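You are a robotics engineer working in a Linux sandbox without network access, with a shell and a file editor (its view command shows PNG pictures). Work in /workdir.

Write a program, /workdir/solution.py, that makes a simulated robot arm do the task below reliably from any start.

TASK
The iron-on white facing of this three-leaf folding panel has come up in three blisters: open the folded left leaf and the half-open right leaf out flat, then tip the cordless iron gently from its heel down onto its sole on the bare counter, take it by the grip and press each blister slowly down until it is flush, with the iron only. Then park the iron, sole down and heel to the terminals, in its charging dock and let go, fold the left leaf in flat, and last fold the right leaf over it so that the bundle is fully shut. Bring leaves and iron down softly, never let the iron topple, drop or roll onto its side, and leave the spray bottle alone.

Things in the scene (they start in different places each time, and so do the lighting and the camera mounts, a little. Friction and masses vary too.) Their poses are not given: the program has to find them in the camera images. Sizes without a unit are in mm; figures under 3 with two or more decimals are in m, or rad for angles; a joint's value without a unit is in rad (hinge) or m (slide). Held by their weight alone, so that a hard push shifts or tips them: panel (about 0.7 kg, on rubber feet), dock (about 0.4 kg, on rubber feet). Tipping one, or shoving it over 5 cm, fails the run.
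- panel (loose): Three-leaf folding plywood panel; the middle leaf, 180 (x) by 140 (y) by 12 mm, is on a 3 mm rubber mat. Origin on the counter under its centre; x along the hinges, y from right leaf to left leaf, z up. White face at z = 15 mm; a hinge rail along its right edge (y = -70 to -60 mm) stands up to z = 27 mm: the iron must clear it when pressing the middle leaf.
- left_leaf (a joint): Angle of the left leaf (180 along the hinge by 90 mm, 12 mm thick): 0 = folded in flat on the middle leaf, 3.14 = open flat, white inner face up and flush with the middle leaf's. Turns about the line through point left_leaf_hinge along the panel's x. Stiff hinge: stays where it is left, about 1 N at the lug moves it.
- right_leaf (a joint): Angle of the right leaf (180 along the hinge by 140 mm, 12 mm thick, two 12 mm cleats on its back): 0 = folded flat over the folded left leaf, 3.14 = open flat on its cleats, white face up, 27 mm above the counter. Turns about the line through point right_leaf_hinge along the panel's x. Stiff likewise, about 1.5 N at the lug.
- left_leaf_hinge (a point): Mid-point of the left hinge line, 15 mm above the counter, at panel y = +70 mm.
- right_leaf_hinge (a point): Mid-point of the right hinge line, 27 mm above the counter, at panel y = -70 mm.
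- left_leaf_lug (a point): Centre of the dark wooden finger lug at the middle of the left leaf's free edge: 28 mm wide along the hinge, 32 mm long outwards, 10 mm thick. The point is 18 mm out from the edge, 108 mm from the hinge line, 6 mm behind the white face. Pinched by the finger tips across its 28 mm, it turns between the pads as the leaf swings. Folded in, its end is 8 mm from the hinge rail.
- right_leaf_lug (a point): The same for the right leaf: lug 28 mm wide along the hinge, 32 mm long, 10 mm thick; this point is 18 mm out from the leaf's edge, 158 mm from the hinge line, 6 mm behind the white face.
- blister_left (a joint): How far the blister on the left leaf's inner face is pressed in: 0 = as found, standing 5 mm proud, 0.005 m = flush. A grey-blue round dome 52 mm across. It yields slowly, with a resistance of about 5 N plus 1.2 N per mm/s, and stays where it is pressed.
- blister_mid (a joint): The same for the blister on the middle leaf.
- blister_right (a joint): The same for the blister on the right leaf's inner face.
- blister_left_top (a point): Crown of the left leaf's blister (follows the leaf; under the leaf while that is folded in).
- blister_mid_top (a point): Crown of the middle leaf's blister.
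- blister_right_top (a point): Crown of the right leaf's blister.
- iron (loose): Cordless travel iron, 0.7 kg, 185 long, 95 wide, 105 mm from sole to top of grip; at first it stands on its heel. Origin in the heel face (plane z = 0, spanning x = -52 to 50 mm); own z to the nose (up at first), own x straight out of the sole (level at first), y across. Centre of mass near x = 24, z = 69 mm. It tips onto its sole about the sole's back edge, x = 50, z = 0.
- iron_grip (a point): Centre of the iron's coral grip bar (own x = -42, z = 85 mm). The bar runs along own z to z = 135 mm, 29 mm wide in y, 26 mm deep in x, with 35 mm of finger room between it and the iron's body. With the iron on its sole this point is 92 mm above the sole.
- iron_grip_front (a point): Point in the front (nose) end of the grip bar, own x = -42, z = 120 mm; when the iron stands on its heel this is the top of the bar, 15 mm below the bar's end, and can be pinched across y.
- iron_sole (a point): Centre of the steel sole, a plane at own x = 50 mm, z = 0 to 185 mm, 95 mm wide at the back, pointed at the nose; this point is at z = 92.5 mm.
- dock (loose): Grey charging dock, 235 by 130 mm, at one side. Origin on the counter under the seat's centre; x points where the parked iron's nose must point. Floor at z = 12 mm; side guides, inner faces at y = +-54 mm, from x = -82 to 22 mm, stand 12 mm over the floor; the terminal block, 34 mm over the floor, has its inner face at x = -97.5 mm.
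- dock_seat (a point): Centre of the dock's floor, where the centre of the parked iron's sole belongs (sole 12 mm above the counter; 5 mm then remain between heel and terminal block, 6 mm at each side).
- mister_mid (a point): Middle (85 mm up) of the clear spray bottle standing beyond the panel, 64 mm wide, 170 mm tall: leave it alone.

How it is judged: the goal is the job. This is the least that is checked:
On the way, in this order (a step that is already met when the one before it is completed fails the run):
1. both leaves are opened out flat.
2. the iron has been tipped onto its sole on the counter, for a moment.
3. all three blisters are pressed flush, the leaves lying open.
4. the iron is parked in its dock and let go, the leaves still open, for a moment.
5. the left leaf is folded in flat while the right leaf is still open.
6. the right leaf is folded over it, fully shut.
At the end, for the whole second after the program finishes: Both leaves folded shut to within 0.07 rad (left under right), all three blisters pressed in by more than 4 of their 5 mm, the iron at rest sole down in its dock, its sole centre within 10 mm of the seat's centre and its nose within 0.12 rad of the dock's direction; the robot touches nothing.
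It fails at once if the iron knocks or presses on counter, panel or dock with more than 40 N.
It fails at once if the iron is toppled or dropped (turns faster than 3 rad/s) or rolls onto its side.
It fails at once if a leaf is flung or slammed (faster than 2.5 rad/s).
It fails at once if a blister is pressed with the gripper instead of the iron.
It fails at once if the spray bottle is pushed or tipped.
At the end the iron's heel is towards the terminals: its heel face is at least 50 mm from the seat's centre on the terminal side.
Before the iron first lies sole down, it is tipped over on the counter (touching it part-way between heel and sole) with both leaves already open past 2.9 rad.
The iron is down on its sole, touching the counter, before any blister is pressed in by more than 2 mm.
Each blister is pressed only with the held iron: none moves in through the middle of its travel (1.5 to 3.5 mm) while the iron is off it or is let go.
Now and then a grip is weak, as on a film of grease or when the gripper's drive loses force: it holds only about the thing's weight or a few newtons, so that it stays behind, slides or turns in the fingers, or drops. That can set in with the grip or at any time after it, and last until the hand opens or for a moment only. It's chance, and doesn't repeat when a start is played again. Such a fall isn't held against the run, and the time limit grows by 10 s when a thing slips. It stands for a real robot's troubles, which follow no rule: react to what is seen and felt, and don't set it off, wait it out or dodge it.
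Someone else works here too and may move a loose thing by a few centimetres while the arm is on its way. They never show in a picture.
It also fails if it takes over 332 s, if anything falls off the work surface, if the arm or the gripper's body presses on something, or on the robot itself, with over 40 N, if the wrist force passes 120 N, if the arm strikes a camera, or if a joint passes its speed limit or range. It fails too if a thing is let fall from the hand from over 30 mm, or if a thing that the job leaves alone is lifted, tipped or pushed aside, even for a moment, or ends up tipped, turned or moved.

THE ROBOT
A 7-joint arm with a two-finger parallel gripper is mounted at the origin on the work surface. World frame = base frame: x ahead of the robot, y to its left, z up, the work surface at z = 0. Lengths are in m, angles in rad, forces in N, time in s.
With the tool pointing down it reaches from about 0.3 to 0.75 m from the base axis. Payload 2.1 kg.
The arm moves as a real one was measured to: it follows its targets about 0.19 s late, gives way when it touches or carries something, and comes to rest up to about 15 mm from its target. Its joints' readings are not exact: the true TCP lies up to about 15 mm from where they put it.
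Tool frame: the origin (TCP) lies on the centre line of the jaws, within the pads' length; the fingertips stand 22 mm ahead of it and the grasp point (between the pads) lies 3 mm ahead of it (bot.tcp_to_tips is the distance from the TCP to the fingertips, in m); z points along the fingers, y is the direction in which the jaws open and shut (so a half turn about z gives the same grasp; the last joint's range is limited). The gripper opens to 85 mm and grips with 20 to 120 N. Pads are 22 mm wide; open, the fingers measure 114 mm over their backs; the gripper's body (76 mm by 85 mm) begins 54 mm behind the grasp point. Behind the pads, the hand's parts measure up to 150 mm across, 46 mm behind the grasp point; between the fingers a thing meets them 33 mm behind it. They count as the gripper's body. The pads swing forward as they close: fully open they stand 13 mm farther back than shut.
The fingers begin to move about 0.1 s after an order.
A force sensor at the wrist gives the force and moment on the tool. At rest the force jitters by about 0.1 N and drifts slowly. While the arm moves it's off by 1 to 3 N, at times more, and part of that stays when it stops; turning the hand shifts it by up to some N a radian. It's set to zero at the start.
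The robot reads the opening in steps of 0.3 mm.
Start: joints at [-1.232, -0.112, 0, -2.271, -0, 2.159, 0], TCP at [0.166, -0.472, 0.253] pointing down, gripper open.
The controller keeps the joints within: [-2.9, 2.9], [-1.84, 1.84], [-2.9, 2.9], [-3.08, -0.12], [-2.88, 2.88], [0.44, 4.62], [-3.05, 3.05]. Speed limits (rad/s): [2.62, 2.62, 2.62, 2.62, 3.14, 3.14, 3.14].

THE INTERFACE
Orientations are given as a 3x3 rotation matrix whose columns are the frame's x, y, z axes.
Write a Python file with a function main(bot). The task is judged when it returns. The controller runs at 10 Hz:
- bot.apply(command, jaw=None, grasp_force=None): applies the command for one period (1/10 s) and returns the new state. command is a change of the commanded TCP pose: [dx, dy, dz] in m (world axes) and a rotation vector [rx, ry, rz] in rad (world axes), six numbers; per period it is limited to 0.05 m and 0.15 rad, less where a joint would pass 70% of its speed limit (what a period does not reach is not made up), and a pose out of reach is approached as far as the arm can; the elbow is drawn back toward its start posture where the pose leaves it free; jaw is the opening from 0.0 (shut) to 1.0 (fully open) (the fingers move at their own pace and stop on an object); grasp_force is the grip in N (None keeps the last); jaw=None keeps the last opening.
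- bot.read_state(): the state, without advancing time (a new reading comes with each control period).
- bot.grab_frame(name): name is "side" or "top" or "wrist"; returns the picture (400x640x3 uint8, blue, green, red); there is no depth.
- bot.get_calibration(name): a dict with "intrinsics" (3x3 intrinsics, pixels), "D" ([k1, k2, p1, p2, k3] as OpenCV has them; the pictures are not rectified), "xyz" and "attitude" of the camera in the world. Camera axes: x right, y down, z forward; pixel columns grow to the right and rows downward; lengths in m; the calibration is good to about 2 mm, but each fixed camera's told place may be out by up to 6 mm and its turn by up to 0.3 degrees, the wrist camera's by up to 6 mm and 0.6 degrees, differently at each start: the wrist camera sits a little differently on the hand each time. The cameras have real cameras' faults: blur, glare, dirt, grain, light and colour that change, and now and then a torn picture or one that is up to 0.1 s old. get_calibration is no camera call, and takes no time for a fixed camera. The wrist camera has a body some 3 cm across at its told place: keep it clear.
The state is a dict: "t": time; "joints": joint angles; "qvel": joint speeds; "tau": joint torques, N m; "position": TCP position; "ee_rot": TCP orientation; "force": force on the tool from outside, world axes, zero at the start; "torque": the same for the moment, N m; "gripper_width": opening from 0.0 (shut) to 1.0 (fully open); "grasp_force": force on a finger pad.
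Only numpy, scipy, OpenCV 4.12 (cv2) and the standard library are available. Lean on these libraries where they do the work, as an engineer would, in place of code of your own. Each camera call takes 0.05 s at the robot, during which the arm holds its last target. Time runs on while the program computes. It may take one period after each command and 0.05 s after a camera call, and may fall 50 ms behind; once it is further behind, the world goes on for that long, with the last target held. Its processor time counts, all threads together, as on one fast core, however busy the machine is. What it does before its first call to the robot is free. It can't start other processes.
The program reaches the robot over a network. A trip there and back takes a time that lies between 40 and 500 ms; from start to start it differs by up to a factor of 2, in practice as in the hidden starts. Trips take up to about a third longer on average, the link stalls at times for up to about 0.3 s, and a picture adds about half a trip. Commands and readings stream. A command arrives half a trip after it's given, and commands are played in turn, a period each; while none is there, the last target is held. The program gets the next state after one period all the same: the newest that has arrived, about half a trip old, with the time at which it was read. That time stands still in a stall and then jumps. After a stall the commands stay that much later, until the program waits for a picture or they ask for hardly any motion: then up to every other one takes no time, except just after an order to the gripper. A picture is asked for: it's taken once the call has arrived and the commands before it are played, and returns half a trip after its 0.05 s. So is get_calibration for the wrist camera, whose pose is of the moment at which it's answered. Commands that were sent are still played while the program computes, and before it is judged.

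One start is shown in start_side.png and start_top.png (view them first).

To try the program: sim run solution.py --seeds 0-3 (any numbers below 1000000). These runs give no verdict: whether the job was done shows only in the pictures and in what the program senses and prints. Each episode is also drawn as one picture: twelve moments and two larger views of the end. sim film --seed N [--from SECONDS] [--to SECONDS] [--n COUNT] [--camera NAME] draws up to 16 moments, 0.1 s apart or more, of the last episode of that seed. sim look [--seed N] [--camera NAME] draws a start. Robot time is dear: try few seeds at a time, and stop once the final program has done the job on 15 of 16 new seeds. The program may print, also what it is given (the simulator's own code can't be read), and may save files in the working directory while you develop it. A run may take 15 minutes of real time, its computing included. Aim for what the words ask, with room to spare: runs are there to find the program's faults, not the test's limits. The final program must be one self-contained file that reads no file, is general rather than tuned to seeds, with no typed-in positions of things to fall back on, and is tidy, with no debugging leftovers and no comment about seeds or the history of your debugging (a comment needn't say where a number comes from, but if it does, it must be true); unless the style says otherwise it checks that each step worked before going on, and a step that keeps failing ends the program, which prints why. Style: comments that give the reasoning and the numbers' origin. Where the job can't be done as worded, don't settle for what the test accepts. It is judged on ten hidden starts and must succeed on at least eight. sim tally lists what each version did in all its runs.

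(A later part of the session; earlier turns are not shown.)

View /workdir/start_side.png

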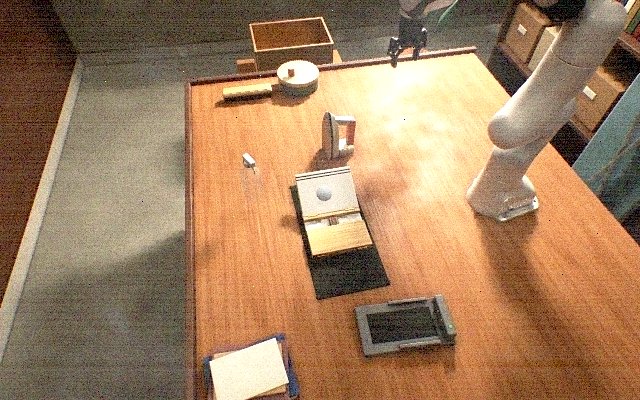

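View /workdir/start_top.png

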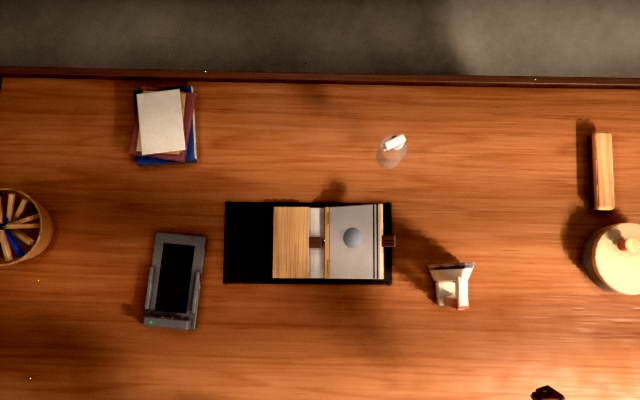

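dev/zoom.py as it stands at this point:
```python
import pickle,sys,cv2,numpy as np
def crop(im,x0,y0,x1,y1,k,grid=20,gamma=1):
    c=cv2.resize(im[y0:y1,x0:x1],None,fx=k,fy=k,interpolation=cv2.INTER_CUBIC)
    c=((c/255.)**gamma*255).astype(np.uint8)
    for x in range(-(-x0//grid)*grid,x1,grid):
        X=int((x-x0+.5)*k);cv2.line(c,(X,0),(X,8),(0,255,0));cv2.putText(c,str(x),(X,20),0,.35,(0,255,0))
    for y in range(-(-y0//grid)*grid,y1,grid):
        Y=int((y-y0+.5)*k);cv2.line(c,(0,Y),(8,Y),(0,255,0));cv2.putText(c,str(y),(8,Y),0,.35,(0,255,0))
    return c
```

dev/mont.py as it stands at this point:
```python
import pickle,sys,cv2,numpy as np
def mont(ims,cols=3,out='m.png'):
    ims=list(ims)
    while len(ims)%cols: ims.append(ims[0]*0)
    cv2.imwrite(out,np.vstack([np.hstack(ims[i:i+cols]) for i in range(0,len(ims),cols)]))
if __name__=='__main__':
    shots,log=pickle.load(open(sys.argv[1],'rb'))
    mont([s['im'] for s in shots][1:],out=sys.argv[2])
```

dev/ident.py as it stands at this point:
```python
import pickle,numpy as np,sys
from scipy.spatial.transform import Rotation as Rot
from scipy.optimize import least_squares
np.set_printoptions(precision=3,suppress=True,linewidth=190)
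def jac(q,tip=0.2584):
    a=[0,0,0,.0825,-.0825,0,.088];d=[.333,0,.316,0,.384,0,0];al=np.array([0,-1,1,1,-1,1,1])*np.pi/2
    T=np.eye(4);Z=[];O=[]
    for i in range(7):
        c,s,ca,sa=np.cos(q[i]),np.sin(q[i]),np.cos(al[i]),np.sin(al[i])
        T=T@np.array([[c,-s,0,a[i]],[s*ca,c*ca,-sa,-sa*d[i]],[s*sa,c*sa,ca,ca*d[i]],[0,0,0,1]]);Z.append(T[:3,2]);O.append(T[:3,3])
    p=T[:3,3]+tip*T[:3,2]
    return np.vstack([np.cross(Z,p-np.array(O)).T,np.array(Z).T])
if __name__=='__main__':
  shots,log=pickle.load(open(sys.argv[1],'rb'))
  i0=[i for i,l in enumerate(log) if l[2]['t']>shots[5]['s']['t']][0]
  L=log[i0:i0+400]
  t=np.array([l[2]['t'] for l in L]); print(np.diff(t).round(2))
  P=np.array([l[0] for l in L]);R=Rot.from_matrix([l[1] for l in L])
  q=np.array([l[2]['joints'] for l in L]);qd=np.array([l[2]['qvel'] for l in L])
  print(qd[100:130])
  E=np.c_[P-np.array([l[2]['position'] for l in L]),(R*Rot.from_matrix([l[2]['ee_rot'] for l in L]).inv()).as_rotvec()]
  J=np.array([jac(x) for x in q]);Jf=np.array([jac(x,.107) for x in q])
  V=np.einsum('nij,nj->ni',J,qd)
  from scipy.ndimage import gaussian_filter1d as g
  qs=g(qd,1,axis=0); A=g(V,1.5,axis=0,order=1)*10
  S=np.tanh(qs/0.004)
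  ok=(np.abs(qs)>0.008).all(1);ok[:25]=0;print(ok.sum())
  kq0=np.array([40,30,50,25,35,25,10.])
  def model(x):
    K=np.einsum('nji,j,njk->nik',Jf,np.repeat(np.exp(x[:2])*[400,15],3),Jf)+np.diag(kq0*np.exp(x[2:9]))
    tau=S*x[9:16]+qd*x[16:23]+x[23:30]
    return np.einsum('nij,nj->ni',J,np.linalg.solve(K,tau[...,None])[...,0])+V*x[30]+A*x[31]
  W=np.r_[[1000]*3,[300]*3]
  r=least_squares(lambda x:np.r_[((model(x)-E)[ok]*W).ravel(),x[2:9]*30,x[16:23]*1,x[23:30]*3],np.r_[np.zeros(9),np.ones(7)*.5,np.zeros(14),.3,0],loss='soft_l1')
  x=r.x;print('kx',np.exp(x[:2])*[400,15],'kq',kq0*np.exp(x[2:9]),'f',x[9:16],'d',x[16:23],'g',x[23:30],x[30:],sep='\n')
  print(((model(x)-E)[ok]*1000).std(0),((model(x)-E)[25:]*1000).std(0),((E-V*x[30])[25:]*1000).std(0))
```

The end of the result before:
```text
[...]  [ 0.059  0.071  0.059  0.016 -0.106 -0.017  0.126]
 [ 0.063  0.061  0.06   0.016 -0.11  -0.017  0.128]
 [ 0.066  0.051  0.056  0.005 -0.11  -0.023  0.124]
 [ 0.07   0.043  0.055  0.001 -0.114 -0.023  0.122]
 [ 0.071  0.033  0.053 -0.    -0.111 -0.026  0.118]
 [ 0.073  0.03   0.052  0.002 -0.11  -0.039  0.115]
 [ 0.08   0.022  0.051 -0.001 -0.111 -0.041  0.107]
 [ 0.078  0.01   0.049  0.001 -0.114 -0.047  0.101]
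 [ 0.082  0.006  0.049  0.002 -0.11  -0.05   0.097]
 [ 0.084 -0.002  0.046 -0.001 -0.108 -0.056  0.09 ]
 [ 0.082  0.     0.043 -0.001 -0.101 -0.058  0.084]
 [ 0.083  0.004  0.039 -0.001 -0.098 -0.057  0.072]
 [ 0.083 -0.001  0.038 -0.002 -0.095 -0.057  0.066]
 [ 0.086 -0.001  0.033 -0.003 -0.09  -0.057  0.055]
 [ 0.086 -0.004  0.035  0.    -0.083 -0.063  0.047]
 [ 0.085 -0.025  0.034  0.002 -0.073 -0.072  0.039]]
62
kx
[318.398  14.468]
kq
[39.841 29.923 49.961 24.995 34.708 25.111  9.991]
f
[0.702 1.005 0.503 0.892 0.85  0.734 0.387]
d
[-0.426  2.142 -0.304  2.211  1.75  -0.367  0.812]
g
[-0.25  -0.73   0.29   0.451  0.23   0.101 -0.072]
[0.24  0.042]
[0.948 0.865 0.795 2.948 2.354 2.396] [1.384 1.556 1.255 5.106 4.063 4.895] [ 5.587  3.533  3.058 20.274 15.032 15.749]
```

```bash
cd /workdir; cat >> dev/ident.py <<'E'
  ok=(np.abs(qs)>0.004).sum(1)>=6;ok[:25]=0
  for kx in (400,):
    full=lambda y:np.r_[np.log(kx/400),np.zeros(8),y[:7],np.array([4,6,5,5,3,2,1.])*y[7],y[8:15],y[15:]]
    r=least_squares(lambda y:np.r_[((model(full(y))-E)[ok]*W).ravel(),y[8:15]*3],np.r_[np.ones(7)*.5,np.zeros(8),.3,0],loss='soft_l1')
    print(r.x,((model(full(r.x))-E)[25:]*1000).std(0))
E
python3 dev/ident.py data/p3_5.pkl | tail -2; python3 -c "
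import sys;sys.path.insert(0,'dev')
from zoom import *
s={s['tag']+s['cam']:s['im'] for s in pickle.load(open(f'data/p2_4.pkl','rb'))[0]}
cv2.imwrite('m.png',np.hstack([crop(s['ironAwrist'],215,125,385,375,4,10),crop(s['ironBwrist'],250,135,360,385,4,10),crop(s['ironDwrist'],290,135,445,385,4,10,.7)]))
"
```

View /workdir/m.png

```text
[0.948 0.865 0.795 2.948 2.354 2.396] [1.384 1.556 1.255 5.106 4.063 4.895] [ 5.587  3.533  3.058 20.274 15.032 15.749]
[ 0.732  0.984  0.588  1.031  0.855  0.562  0.43   0.455 -0.099 -0.812  0.308  0.656  0.169  0.069 -0.028  0.244  0.039] [1.388 1.504 1.262 4.886 3.847 5.159]
```

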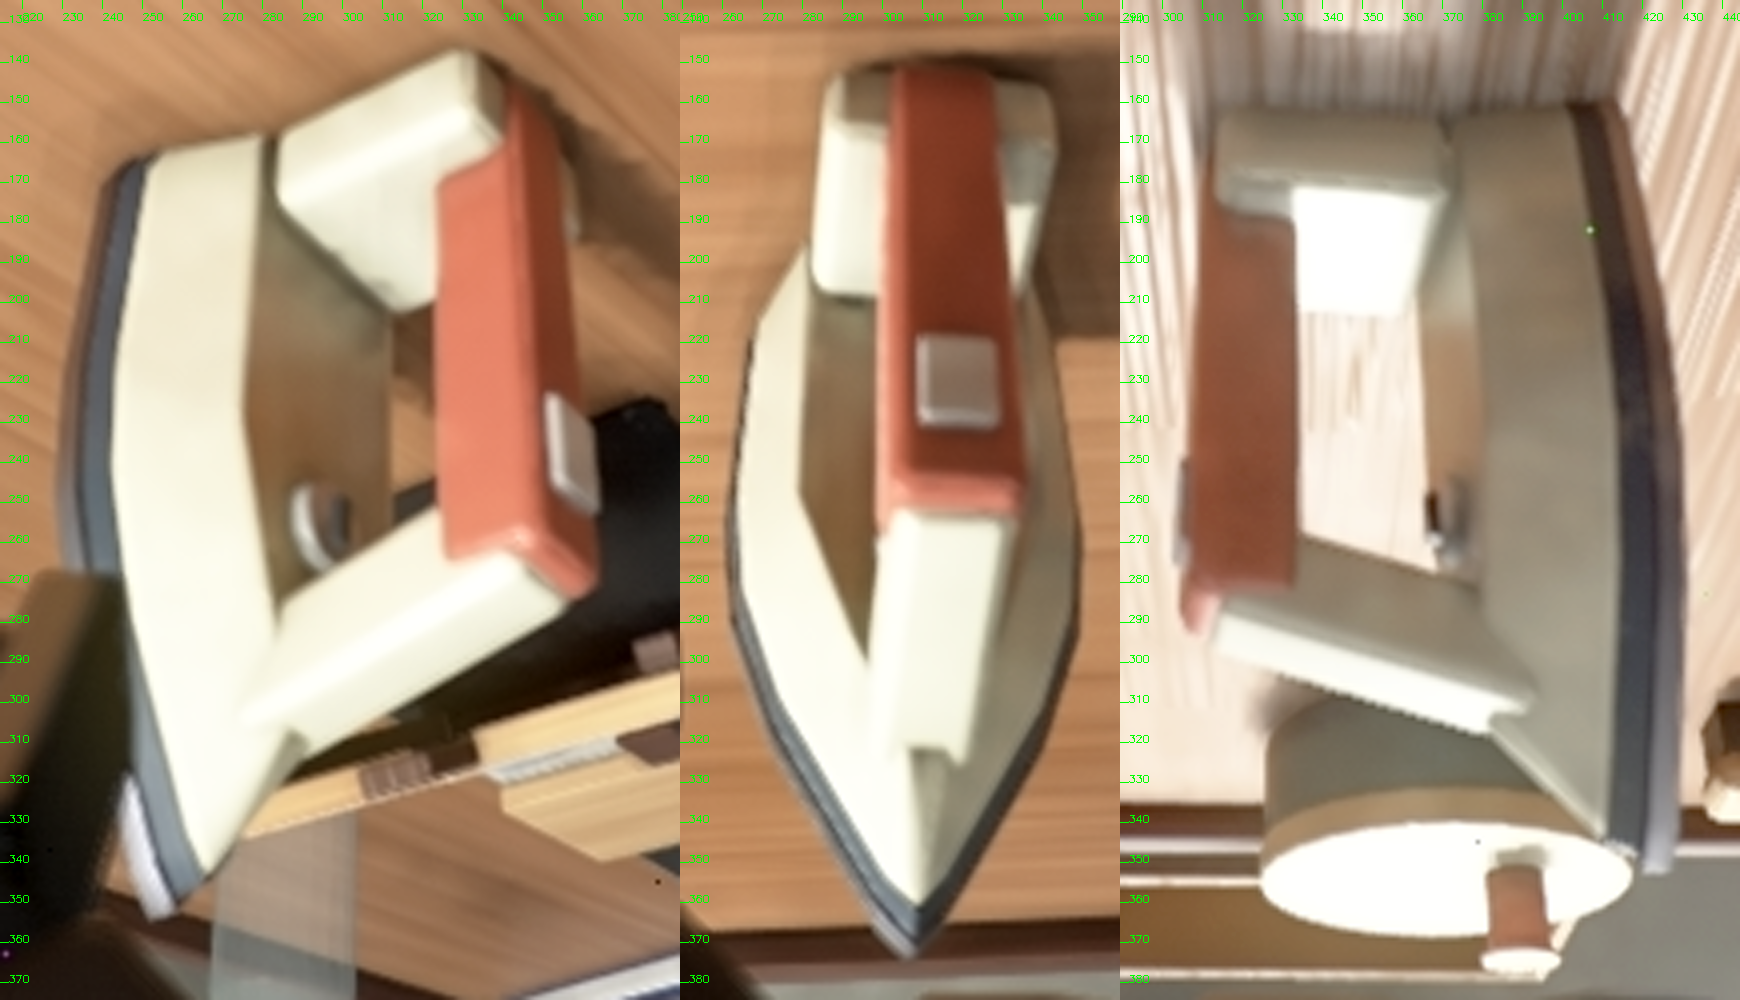

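```bash
cd /workdir; cat > dev/vision.py <<'E'
import cv2
import numpy as np
from scipy.optimize import least_squares
from scipy.spatial import ConvexHull
from scipy.spatial.transform import Rotation

MM = 1e-3
X, Y, Z = np.eye(3)


# ---------------------------------------------------------------- geometry

def turn(vector):
    return Rotation.from_rotvec(vector).as_matrix()


def frame(origin=(0, 0, 0), rotation=np.eye(3)):
    pose = np.eye(4)
    pose[:3, :3], pose[:3, 3] = rotation, origin
    return pose


def carry(pose, points):
    return np.asarray(points) @ pose[:3, :3].T + pose[:3, 3]


def nudge(pose, step):
    """The pose shifted by step[:3] and turned about its own origin by step[3:6], world axes."""
    return frame(pose[:3, 3] + step[:3], turn(step[3:6]) @ pose[:3, :3])


def gap(pose, start):
    """The step for which nudge(start, step) is pose."""
    return np.r_[pose[:3, 3] - start[:3, 3],
                 Rotation.from_matrix(pose[:3, :3] @ start[:3, :3].T).as_rotvec()]


def about(point, vector):
    """The motion that turns by a rotation vector about a line through a point."""
    return frame(point - turn(vector) @ point, turn(vector))


def heading(axis):
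    return np.arctan2(axis[1], axis[0])


# ------------------------------------------------------------------ models

# Typical colours (blue, green, red), read off wrist pictures in middling light. Only the
# direction of the difference across an edge is used, so they need not be exact.
COLOURS = dict(counter=(88, 125, 175), black=(50, 50, 50), ply=(130, 180, 220),
               white=(210, 215, 215), lug=(62, 66, 88), grey=(135, 135, 135),
               cream=(180, 203, 208), coral=(80, 95, 185), slate=(85, 78, 75))


def tone(bgr):
    """Brightness, warmth and redness as logarithms, whose steps hardly depend on exposure.

    Brightness is weighted down because shadows change it most; the 20 tames grain in the dark.
    """
    mix = np.float32([[0.23, -1, 1], [0.23, 0, -2], [0.23, 1, 1]])
    return np.log(np.float32(bgr) + 20) @ mix


def box(x, y, z):
    return [(a, b, c) for a in x for b in y for c in z]


class Model:
    """Convex parts (corners in mm, colour, link) with sample points along their edges.

    Link 0 is the thing itself; link k turns about hinges[k - 1] = (point, axis).
    """

    def __init__(self, parts, spacing, hinges=()):
        self.hinges, self.solids = hinges, []
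        points, tangents, links = [], [], []
        for corners, _, link in parts:
            hull = ConvexHull(np.array(corners, float) * MM)
            self.solids.append((np.unique(hull.equations.round(7), axis=0), link))
            for face, neighbours in enumerate(hull.neighbors):
                for other in neighbours[neighbours > face]:
                    if hull.equations[face, :3] @ hull.equations[other, :3] > 0.9999:
                        continue
                    a, b = hull.points[np.intersect1d(hull.simplices[face], hull.simplices[other])]
                    count = int(np.linalg.norm(b - a) / spacing)
                    for share in (np.arange(count) + 0.5) / max(count, 1):
                        points.append(a + share * (b - a))
                        tangents.append((b - a) / np.linalg.norm(b - a))
                        links.append(link)
        self.points, self.tangents, self.links = map(np.array, (points, tangents, links))
        self.tones = tone([COLOURS[colour] for _, colour, _ in parts] + [COLOURS['counter']])

    def frames(self, pose, angles):
        return np.array([pose] + [pose @ about(point, axis * angle)
                                  for (point, axis), angle in zip(self.hinges, angles)])

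    def place(self, frames, chosen=slice(None), along=0.0):
        """World positions of the chosen samples, optionally moved along their edges."""
        own = frames[self.links[chosen]]
        local = self.points[chosen] + along * self.tangents[chosen]
        return np.einsum('nij,nj->ni', own[:, :3, :3], local) + own[:, :3, 3]

    def cast(self, frames, eye, rays):
        """For each ray the first part it meets (-1: none) and how far along the ray."""
        first, reach = np.full(len(rays), -1), np.full(len(rays), np.inf)
        for index, (planes, link) in enumerate(self.solids):
            normals = planes[:, :3] @ frames[link, :3, :3].T
            slope = normals @ rays.T + 1e-12
            cross = -(normals @ (eye - frames[link, :3, 3]) + planes[:, 3])[:, None] / slope
            enter = np.where(slope < 0, cross, 0).max(0)
            hit = (enter < np.where(slope > 0, cross, np.inf).min(0)) & (enter < reach)
            first[hit], reach[hit] = index, enter[hit]
        return first, reach

    def outline(self, view, pose, angles):
        """The samples seen between two colours: indices, picture normals, expected tone steps."""
        frames = self.frames(pose, angles)
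        points = self.place(frames)
        pixels = view.project(points)
        chosen = np.flatnonzero(view.shows(pixels))
        rays = points[chosen] - view.eye
        chosen = chosen[self.cast(frames, view.eye, rays * 0.997)[1] > 1]
        run = view.project(self.place(frames, chosen, MM)) - pixels[chosen]
        normals = run[:, ::-1] * [1, -1] / (np.linalg.norm(run, axis=1, keepdims=True) + 1e-9)
        ahead, behind = (self.cast(frames, view.eye, view.rays(pixels[chosen] + side * normals))[0]
                         for side in (0.6, -0.6))
        steps = self.tones[ahead] - self.tones[behind]
        size = np.linalg.norm(steps, axis=1)
        keep = size > 0.15
        return chosen[keep], normals[keep], steps[keep] / size[keep, None]


# ------------------------------------------------------------------ vision

class View:
    """One rectified picture and the pose of the camera that took it."""

    def __init__(self, picture, calibration, pose):
        self.matrix = calibration['intrinsics']
        self.pose, self.eye = pose, pose[:3, 3]
        self.picture = cv2.undistort(cv2.medianBlur(picture, 3), self.matrix, calibration['D'])
        self.tones = tone(self.picture)
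        # Rectifying leaves a black margin, whose border must not pass for an edge.
        covered = cv2.undistort(np.ones(picture.shape[:2], np.uint8), self.matrix, calibration['D'])
        self.clear = cv2.erode(covered, np.ones((13, 13), np.uint8), borderValue=0)

    def project(self, points):
        pixels = (points - self.eye) @ (self.pose[:3, :3] @ self.matrix.T)
        return pixels[..., :2] / np.maximum(pixels[..., 2:], 0.01)

    def rays(self, pixels):
        return np.c_[pixels, np.ones(len(pixels))] @ (self.pose[:3, :3] @ np.linalg.inv(self.matrix)).T

    def cells(self, pixels):
        rows, columns = self.clear.shape
        return (np.clip(pixels[..., 1] + 0.5, 0, rows - 1).astype(int),
                np.clip(pixels[..., 0] + 0.5, 0, columns - 1).astype(int))

    def shows(self, pixels):
        return self.clear[self.cells(pixels)] > 0

    def hide(self, corners):
        """Leave out whatever lies behind the convex body with these corners."""
        cv2.fillConvexPoly(self.clear, cv2.convexHull(np.int32(self.project(corners))), 0)

    def slopes(self, blur):
        """Tone gradients (x then y), scaled so that a sharp step of 1 gives about 1."""
        smooth = cv2.GaussianBlur(self.tones, None, blur)
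        both = np.dstack([cv2.Sobel(smooth, -1, 1, 0), cv2.Sobel(smooth, -1, 0, 1)])
        return both * (self.clear[..., None] * np.float32(blur * np.sqrt(2 * np.pi) / 8))


def search(model, view, guesses, span, blur):
    """Grid search over level shifts of each guessed (pose, angles): best score, pose, angles."""
    slopes = view.slopes(blur)
    best = (-np.inf, None, None)
    for pose, angles in guesses:
        chosen, normals, steps = model.outline(view, pose, angles)
        if len(chosen) < 20:
            continue
        some = np.linspace(0, len(chosen) - 1, 120).astype(int)
        weights = np.float32(normals[some, :, None] * steps[some, None, :]).reshape(-1, 6)
        points = model.place(model.frames(pose, angles), chosen[some])
        pitch = 1.5 * blur * np.linalg.norm(points.mean(0) - view.eye) / view.matrix[0, 0]
        ticks = np.arange(-round(span / pitch), round(span / pitch) + 1) * pitch
        shifts = np.array(box(ticks, ticks, [0]))
        seen = slopes[view.cells(view.project(points + shifts[:, None]))]
        # Saturating each sample's say keeps one strong edge from outvoting the whole outline.
        scores = np.tanh(np.einsum('snk,nk->sn', seen, weights) / 0.2).mean(1)
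        if scores.max() > best[0]:
            best = (scores.max(), frame(shifts[scores.argmax()]) @ pose, angles)
    return best


def find_edges(view, pixels, normals, steps, radius):
    """Along each normal, the offset (px) of the edge that has the expected step, and its weight."""
    offsets = np.arange(-radius - 1.5, radius + 1.6, 0.5)
    grid = np.float32(pixels[:, None] + offsets[:, None] * normals[:, None])
    profiles = []
    for image in (view.tones, np.float32(view.picture)):
        values = cv2.remap(cv2.GaussianBlur(image, None, 0.8), grid, None, cv2.INTER_LINEAR)
        profiles.append(values[:, 6:] - values[:, :-6])
    offsets = offsets[3:-3]
    along = np.einsum('nsk,nk->ns', profiles[0], steps)
    likeness = np.clip(along / (np.linalg.norm(profiles[0], axis=2) + 0.02), 0, 1)
    # Tones tell which edge it is. Plain colours tell where: a logarithm drags it to the dark side.
    strength = np.linalg.norm(profiles[1], axis=2) * likeness
    peak = (strength * np.exp(-0.5 * (offsets / radius) ** 2)).argmax(1)
    near = np.abs(offsets - offsets[peak, None]) < 1.6
    rows = np.arange(len(peak))
    cap = np.maximum(strength - 0.7 * strength[rows, peak, None], 0) * near + 1e-9
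    weights = np.clip(along[rows, peak] / 0.2, 0, 1) * (np.abs(offsets[peak]) < radius)
    return cap @ offsets / cap.sum(1), weights


def refine(model, view, pose, angles, prior, spread, radii=(7, 4, 3)):
    """Fit pose and hinge angles to the picture's edges: quality, pose, angles.

    `spread` gives the standard deviations about `prior` = (pose, angles). The quality is the
    share of the outline at which the expected edge lies within 1.5 px.
    """
    def unpack(x):
        return nudge(prior[0], x * spread), prior[1] + (x * spread)[6:]

    x = np.r_[gap(pose, prior[0]), np.subtract(angles, prior[1])] / spread
    for radius in radii:
        chosen, normals, steps = model.outline(view, *unpack(x))
        if len(chosen) < 20:
            return 0.0, pose, angles
        pixels = view.project(model.place(model.frames(*unpack(x)), chosen))
        offsets, weights = find_edges(view, pixels, normals, steps, radius)

        def misses(x):
            moved = view.project(model.place(model.frames(*unpack(x)), chosen)) - pixels
            return (moved * normals).sum(1) - offsets

        def residuals(x):
            # Neighbouring samples err together, so all of them count as 60 independent ones.
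            miss, soft = misses(x), radius / 3
            return np.r_[miss * np.sqrt(weights * 60 / len(miss) / (1 + (miss / soft) ** 2)) / 0.5, x]

        x = least_squares(residuals, x, method='lm', ftol=1e-3, x_scale='jac').x
    return (weights * (np.abs(misses(x)) < 1.5)).mean(), *unpack(x)
E
cat > dev/shapes.py <<'E'
from vision import *
LEFT_HINGE=np.array([0,70,15])*MM; RIGHT_HINGE=np.array([0,-70,27])*MM
PANEL0=dict(mx=100,my0=-190,my1=190,s0=53,s1=57,s2=61,s3=65,w=68.5,wx=89)
def panel(p,sp=.005):
    return Model([(box((-p['mx'],p['mx']),(p['my0'],p['my1']),(0,3)),'black',0),
     (box((-90,90),(-70,70),(3,14.7)),'ply',0),(box((-p['wx'],p['wx']),(-60,70),(14.7,15)),'white',0),
     (box((-90,90),(-70,-60),(15,27)),'ply',0),
     (box((-90,90),(-20,70),(15.3,27)),'ply',1),(box((-p['wx'],p['wx']),(-19,70),(15,15.3)),'white',1),
     (box((-14,14),(-52,-20),(16,26)),'lug',1),
     (box((-90,90),(-70,70),(27.3,39)),'ply',2),(box((-p['wx'],p['wx']),(-70,p['w']),(27,27.3)),'white',2),
     (box((-p['wx'],p['wx']),(p['s0'],p['s1']),(26.9,27)),'black',2),(box((-p['wx'],p['wx']),(p['s2'],p['s3']),(26.9,27)),'black',2),
     (box((-14,14),(70,102),(28,38)),'lug',2)],sp,[(LEFT_HINGE,-X),(RIGHT_HINGE,X)])
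DOCK0=dict(x0=-122,x1=113,y=65,p0=-82,p1=88,py=40,g=62,ty=58,t0=-120)
def dock(p,sp=.005):
    return Model([(box((p['x0'],p['x1']),(-p['y'],p['y']),(2,12)),'grey',0),(box((p['p0'],p['p1']),(-p['py'],p['py']),(12,12.2)),'black',0),
      (box((-82,22),(54,p['g']),(12,24)),'grey',0),(box((-82,22),(-54,-p['g']),(12,24)),'grey',0),(box((p['t0'],-97.5),(-p['ty'],p['ty']),(12,46)),'grey',0)],sp)
IRON0=dict(w0=44,w1=47.5,z1=50,w2=44,z2=100,w3=28,z3=145,sk=38,b=0.96,nb=178,t0=27,t1=27,tz=88,tn=148,hw=28,hz=24,hx=-52,bz0=3,bz1=135,pw=12,pa=-48,paz=137,pb=10,pbz=157,pt=22,bw=14,bx=-55)
def iron(p,sp=.004):
    o=[(p['w0'],0),(p['w1'],p['z1']),(p['w2'],p['z2']),(p['w3'],p['z3']),(1,185)]
    ring=lambda x,o:[(x,s*w,z) for w,z in o for s in(-1,1)]
    ob=[(w*p['b'],z*p['nb']/185) for w,z in o]
    return Model([(ring(50,o)+ring(p['sk'],o),'slate',0),
      (ring(p['sk'],ob)+ring(6,[(p['t0'],0),(p['t1'],p['tz']),(1,p['tn'])]),'cream',0),
      (box((p['hx'],6),(-p['hw'],p['hw']),(0,p['hz'])),'cream',0),
      (box((p['bx'],-29),(-p['bw'],p['bw']),(p['bz0'],p['bz1'])),'coral',0),
      ([(x,s*p['pw'],z-d) for x,z in((p['pa'],p['paz']),(p['pb'],p['pbz'])) for s in(-1,1) for d in(0,p['pt'])],'cream',0)],sp)
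def tip_z(w): return 22*MM-57.2*MM+np.sqrt((57.5*MM)**2-(w/2-5.5*MM)**2)
def pads(w):
    z=tip_z(w)/MM; w=w/MM
    return Model([(box((-11,11),(s*w/2,s*(w/2+6.5)),(z-37,z)),'black',0) for s in(-1,1)],.002)
def draw(m,v,pose,ang,im=None,k=2):
    im=cv2.resize(v.picture,None,fx=k,fy=k,interpolation=cv2.INTER_CUBIC) if im is None else im
    ch,n,s=m.outline(v,pose,ang)
    for p in v.project(m.place(m.frames(pose,ang),ch)): cv2.circle(im,tuple(np.int32((p+.5)*k)),1,(0,255,0),-1)
    return im
E
cat > dev/t1.py <<'E'
import pickle,glob,time
from shapes import *
from mont import mont
np.set_printoptions(precision=4,suppress=True,linewidth=190)
ims=[]
for f in sorted(glob.glob('data/p[123]_*.pkl')):
    shots,_=pickle.load(open(f,'rb'))
    for sh in shots:
        if sh['cam']=='wrist' and sh['tag'] in('start','j55','j0'):
            s=sh['s'];c=sh['cal'];m=pads(s['gripper_width']*.085)
            mount=np.linalg.inv(frame(s['position'],s['ee_rot']))@frame(c['xyz'],c['attitude'])
            v=View(sh['im'],c,mount); v.clear[345:]=0
            t=time.time()
            sc,p,a=search(m,v,[(frame([0,0,z]),()) for z in(-.004,0,.004)],.009,2)
            q,p,a=refine(m,v,p,a,(np.eye(4),np.zeros(0)),np.r_[[.005]*3,[1e-5]*3])
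            print(f,sh['tag'],round(sc,2),round(q,2),p[:3,3]*1000,time.time()-t)
            ims.append(draw(m,v,p,a)[480:,380:1080])
mont(ims)
E
python3 dev/t1.py
```

View /workdir/m.png

```text
data/p1_1.pkl start 0.55 0.33 [-0.453  -0.7936  0.3489] 0.0398099422454834
data/p1_1.pkl j55 0.4 0.49 [ 5.8782 -0.8569  1.2613] 0.037607431411743164
data/p1_1.pkl j0 0.47 0.46 [ 5.4724 -7.1633 -9.93  ] 0.027911901473999023
data/p1_2.pkl start 0.62 0.32 [-3.7766  4.3016 -1.4548] 0.03792715072631836
data/p1_2.pkl j55 0.43 0.39 [11.235   4.2696 -0.3123] 0.0313868522644043
data/p1_2.pkl j0 0.61 0.55 [ 0.0134 -1.472  -7.7639] 0.02781987190246582
data/p1_3.pkl start 0.54 0.33 [-1.9633 -1.7971 -2.6159] 0.030501127243041992
data/p1_3.pkl j55 0.38 0.43 [ 4.3106 -1.5781 -2.7909] 0.03036975860595703
data/p1_3.pkl j0 0.63 0.71 [ -7.0157   5.043  -23.247 ] 0.02922201156616211
data/p2_4.pkl start 0.57 0.3 [-7.4172  1.4747  0.4723] 0.02860713005065918
data/p2_4.pkl j55 0.45 0.47 [-0.8943 -0.1623  5.3643] 0.031134843826293945
data/p2_4.pkl j0 0.55 0.56 [-11.4308   6.9612 -18.497 ] 0.02697277069091797
data/p3_5.pkl start 0.59 0.35 [-0.0545 -1.5291  1.1377] 0.03230690956115723
data/p3_5.pkl j55 0.41 0.48 [ 4.8038 -1.6156  2.3341] 0.034089088439941406
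data/p3_5.pkl j0 0.64 0.66 [ 14.2696 -10.5275   4.8334] 0.031155824661254883
```

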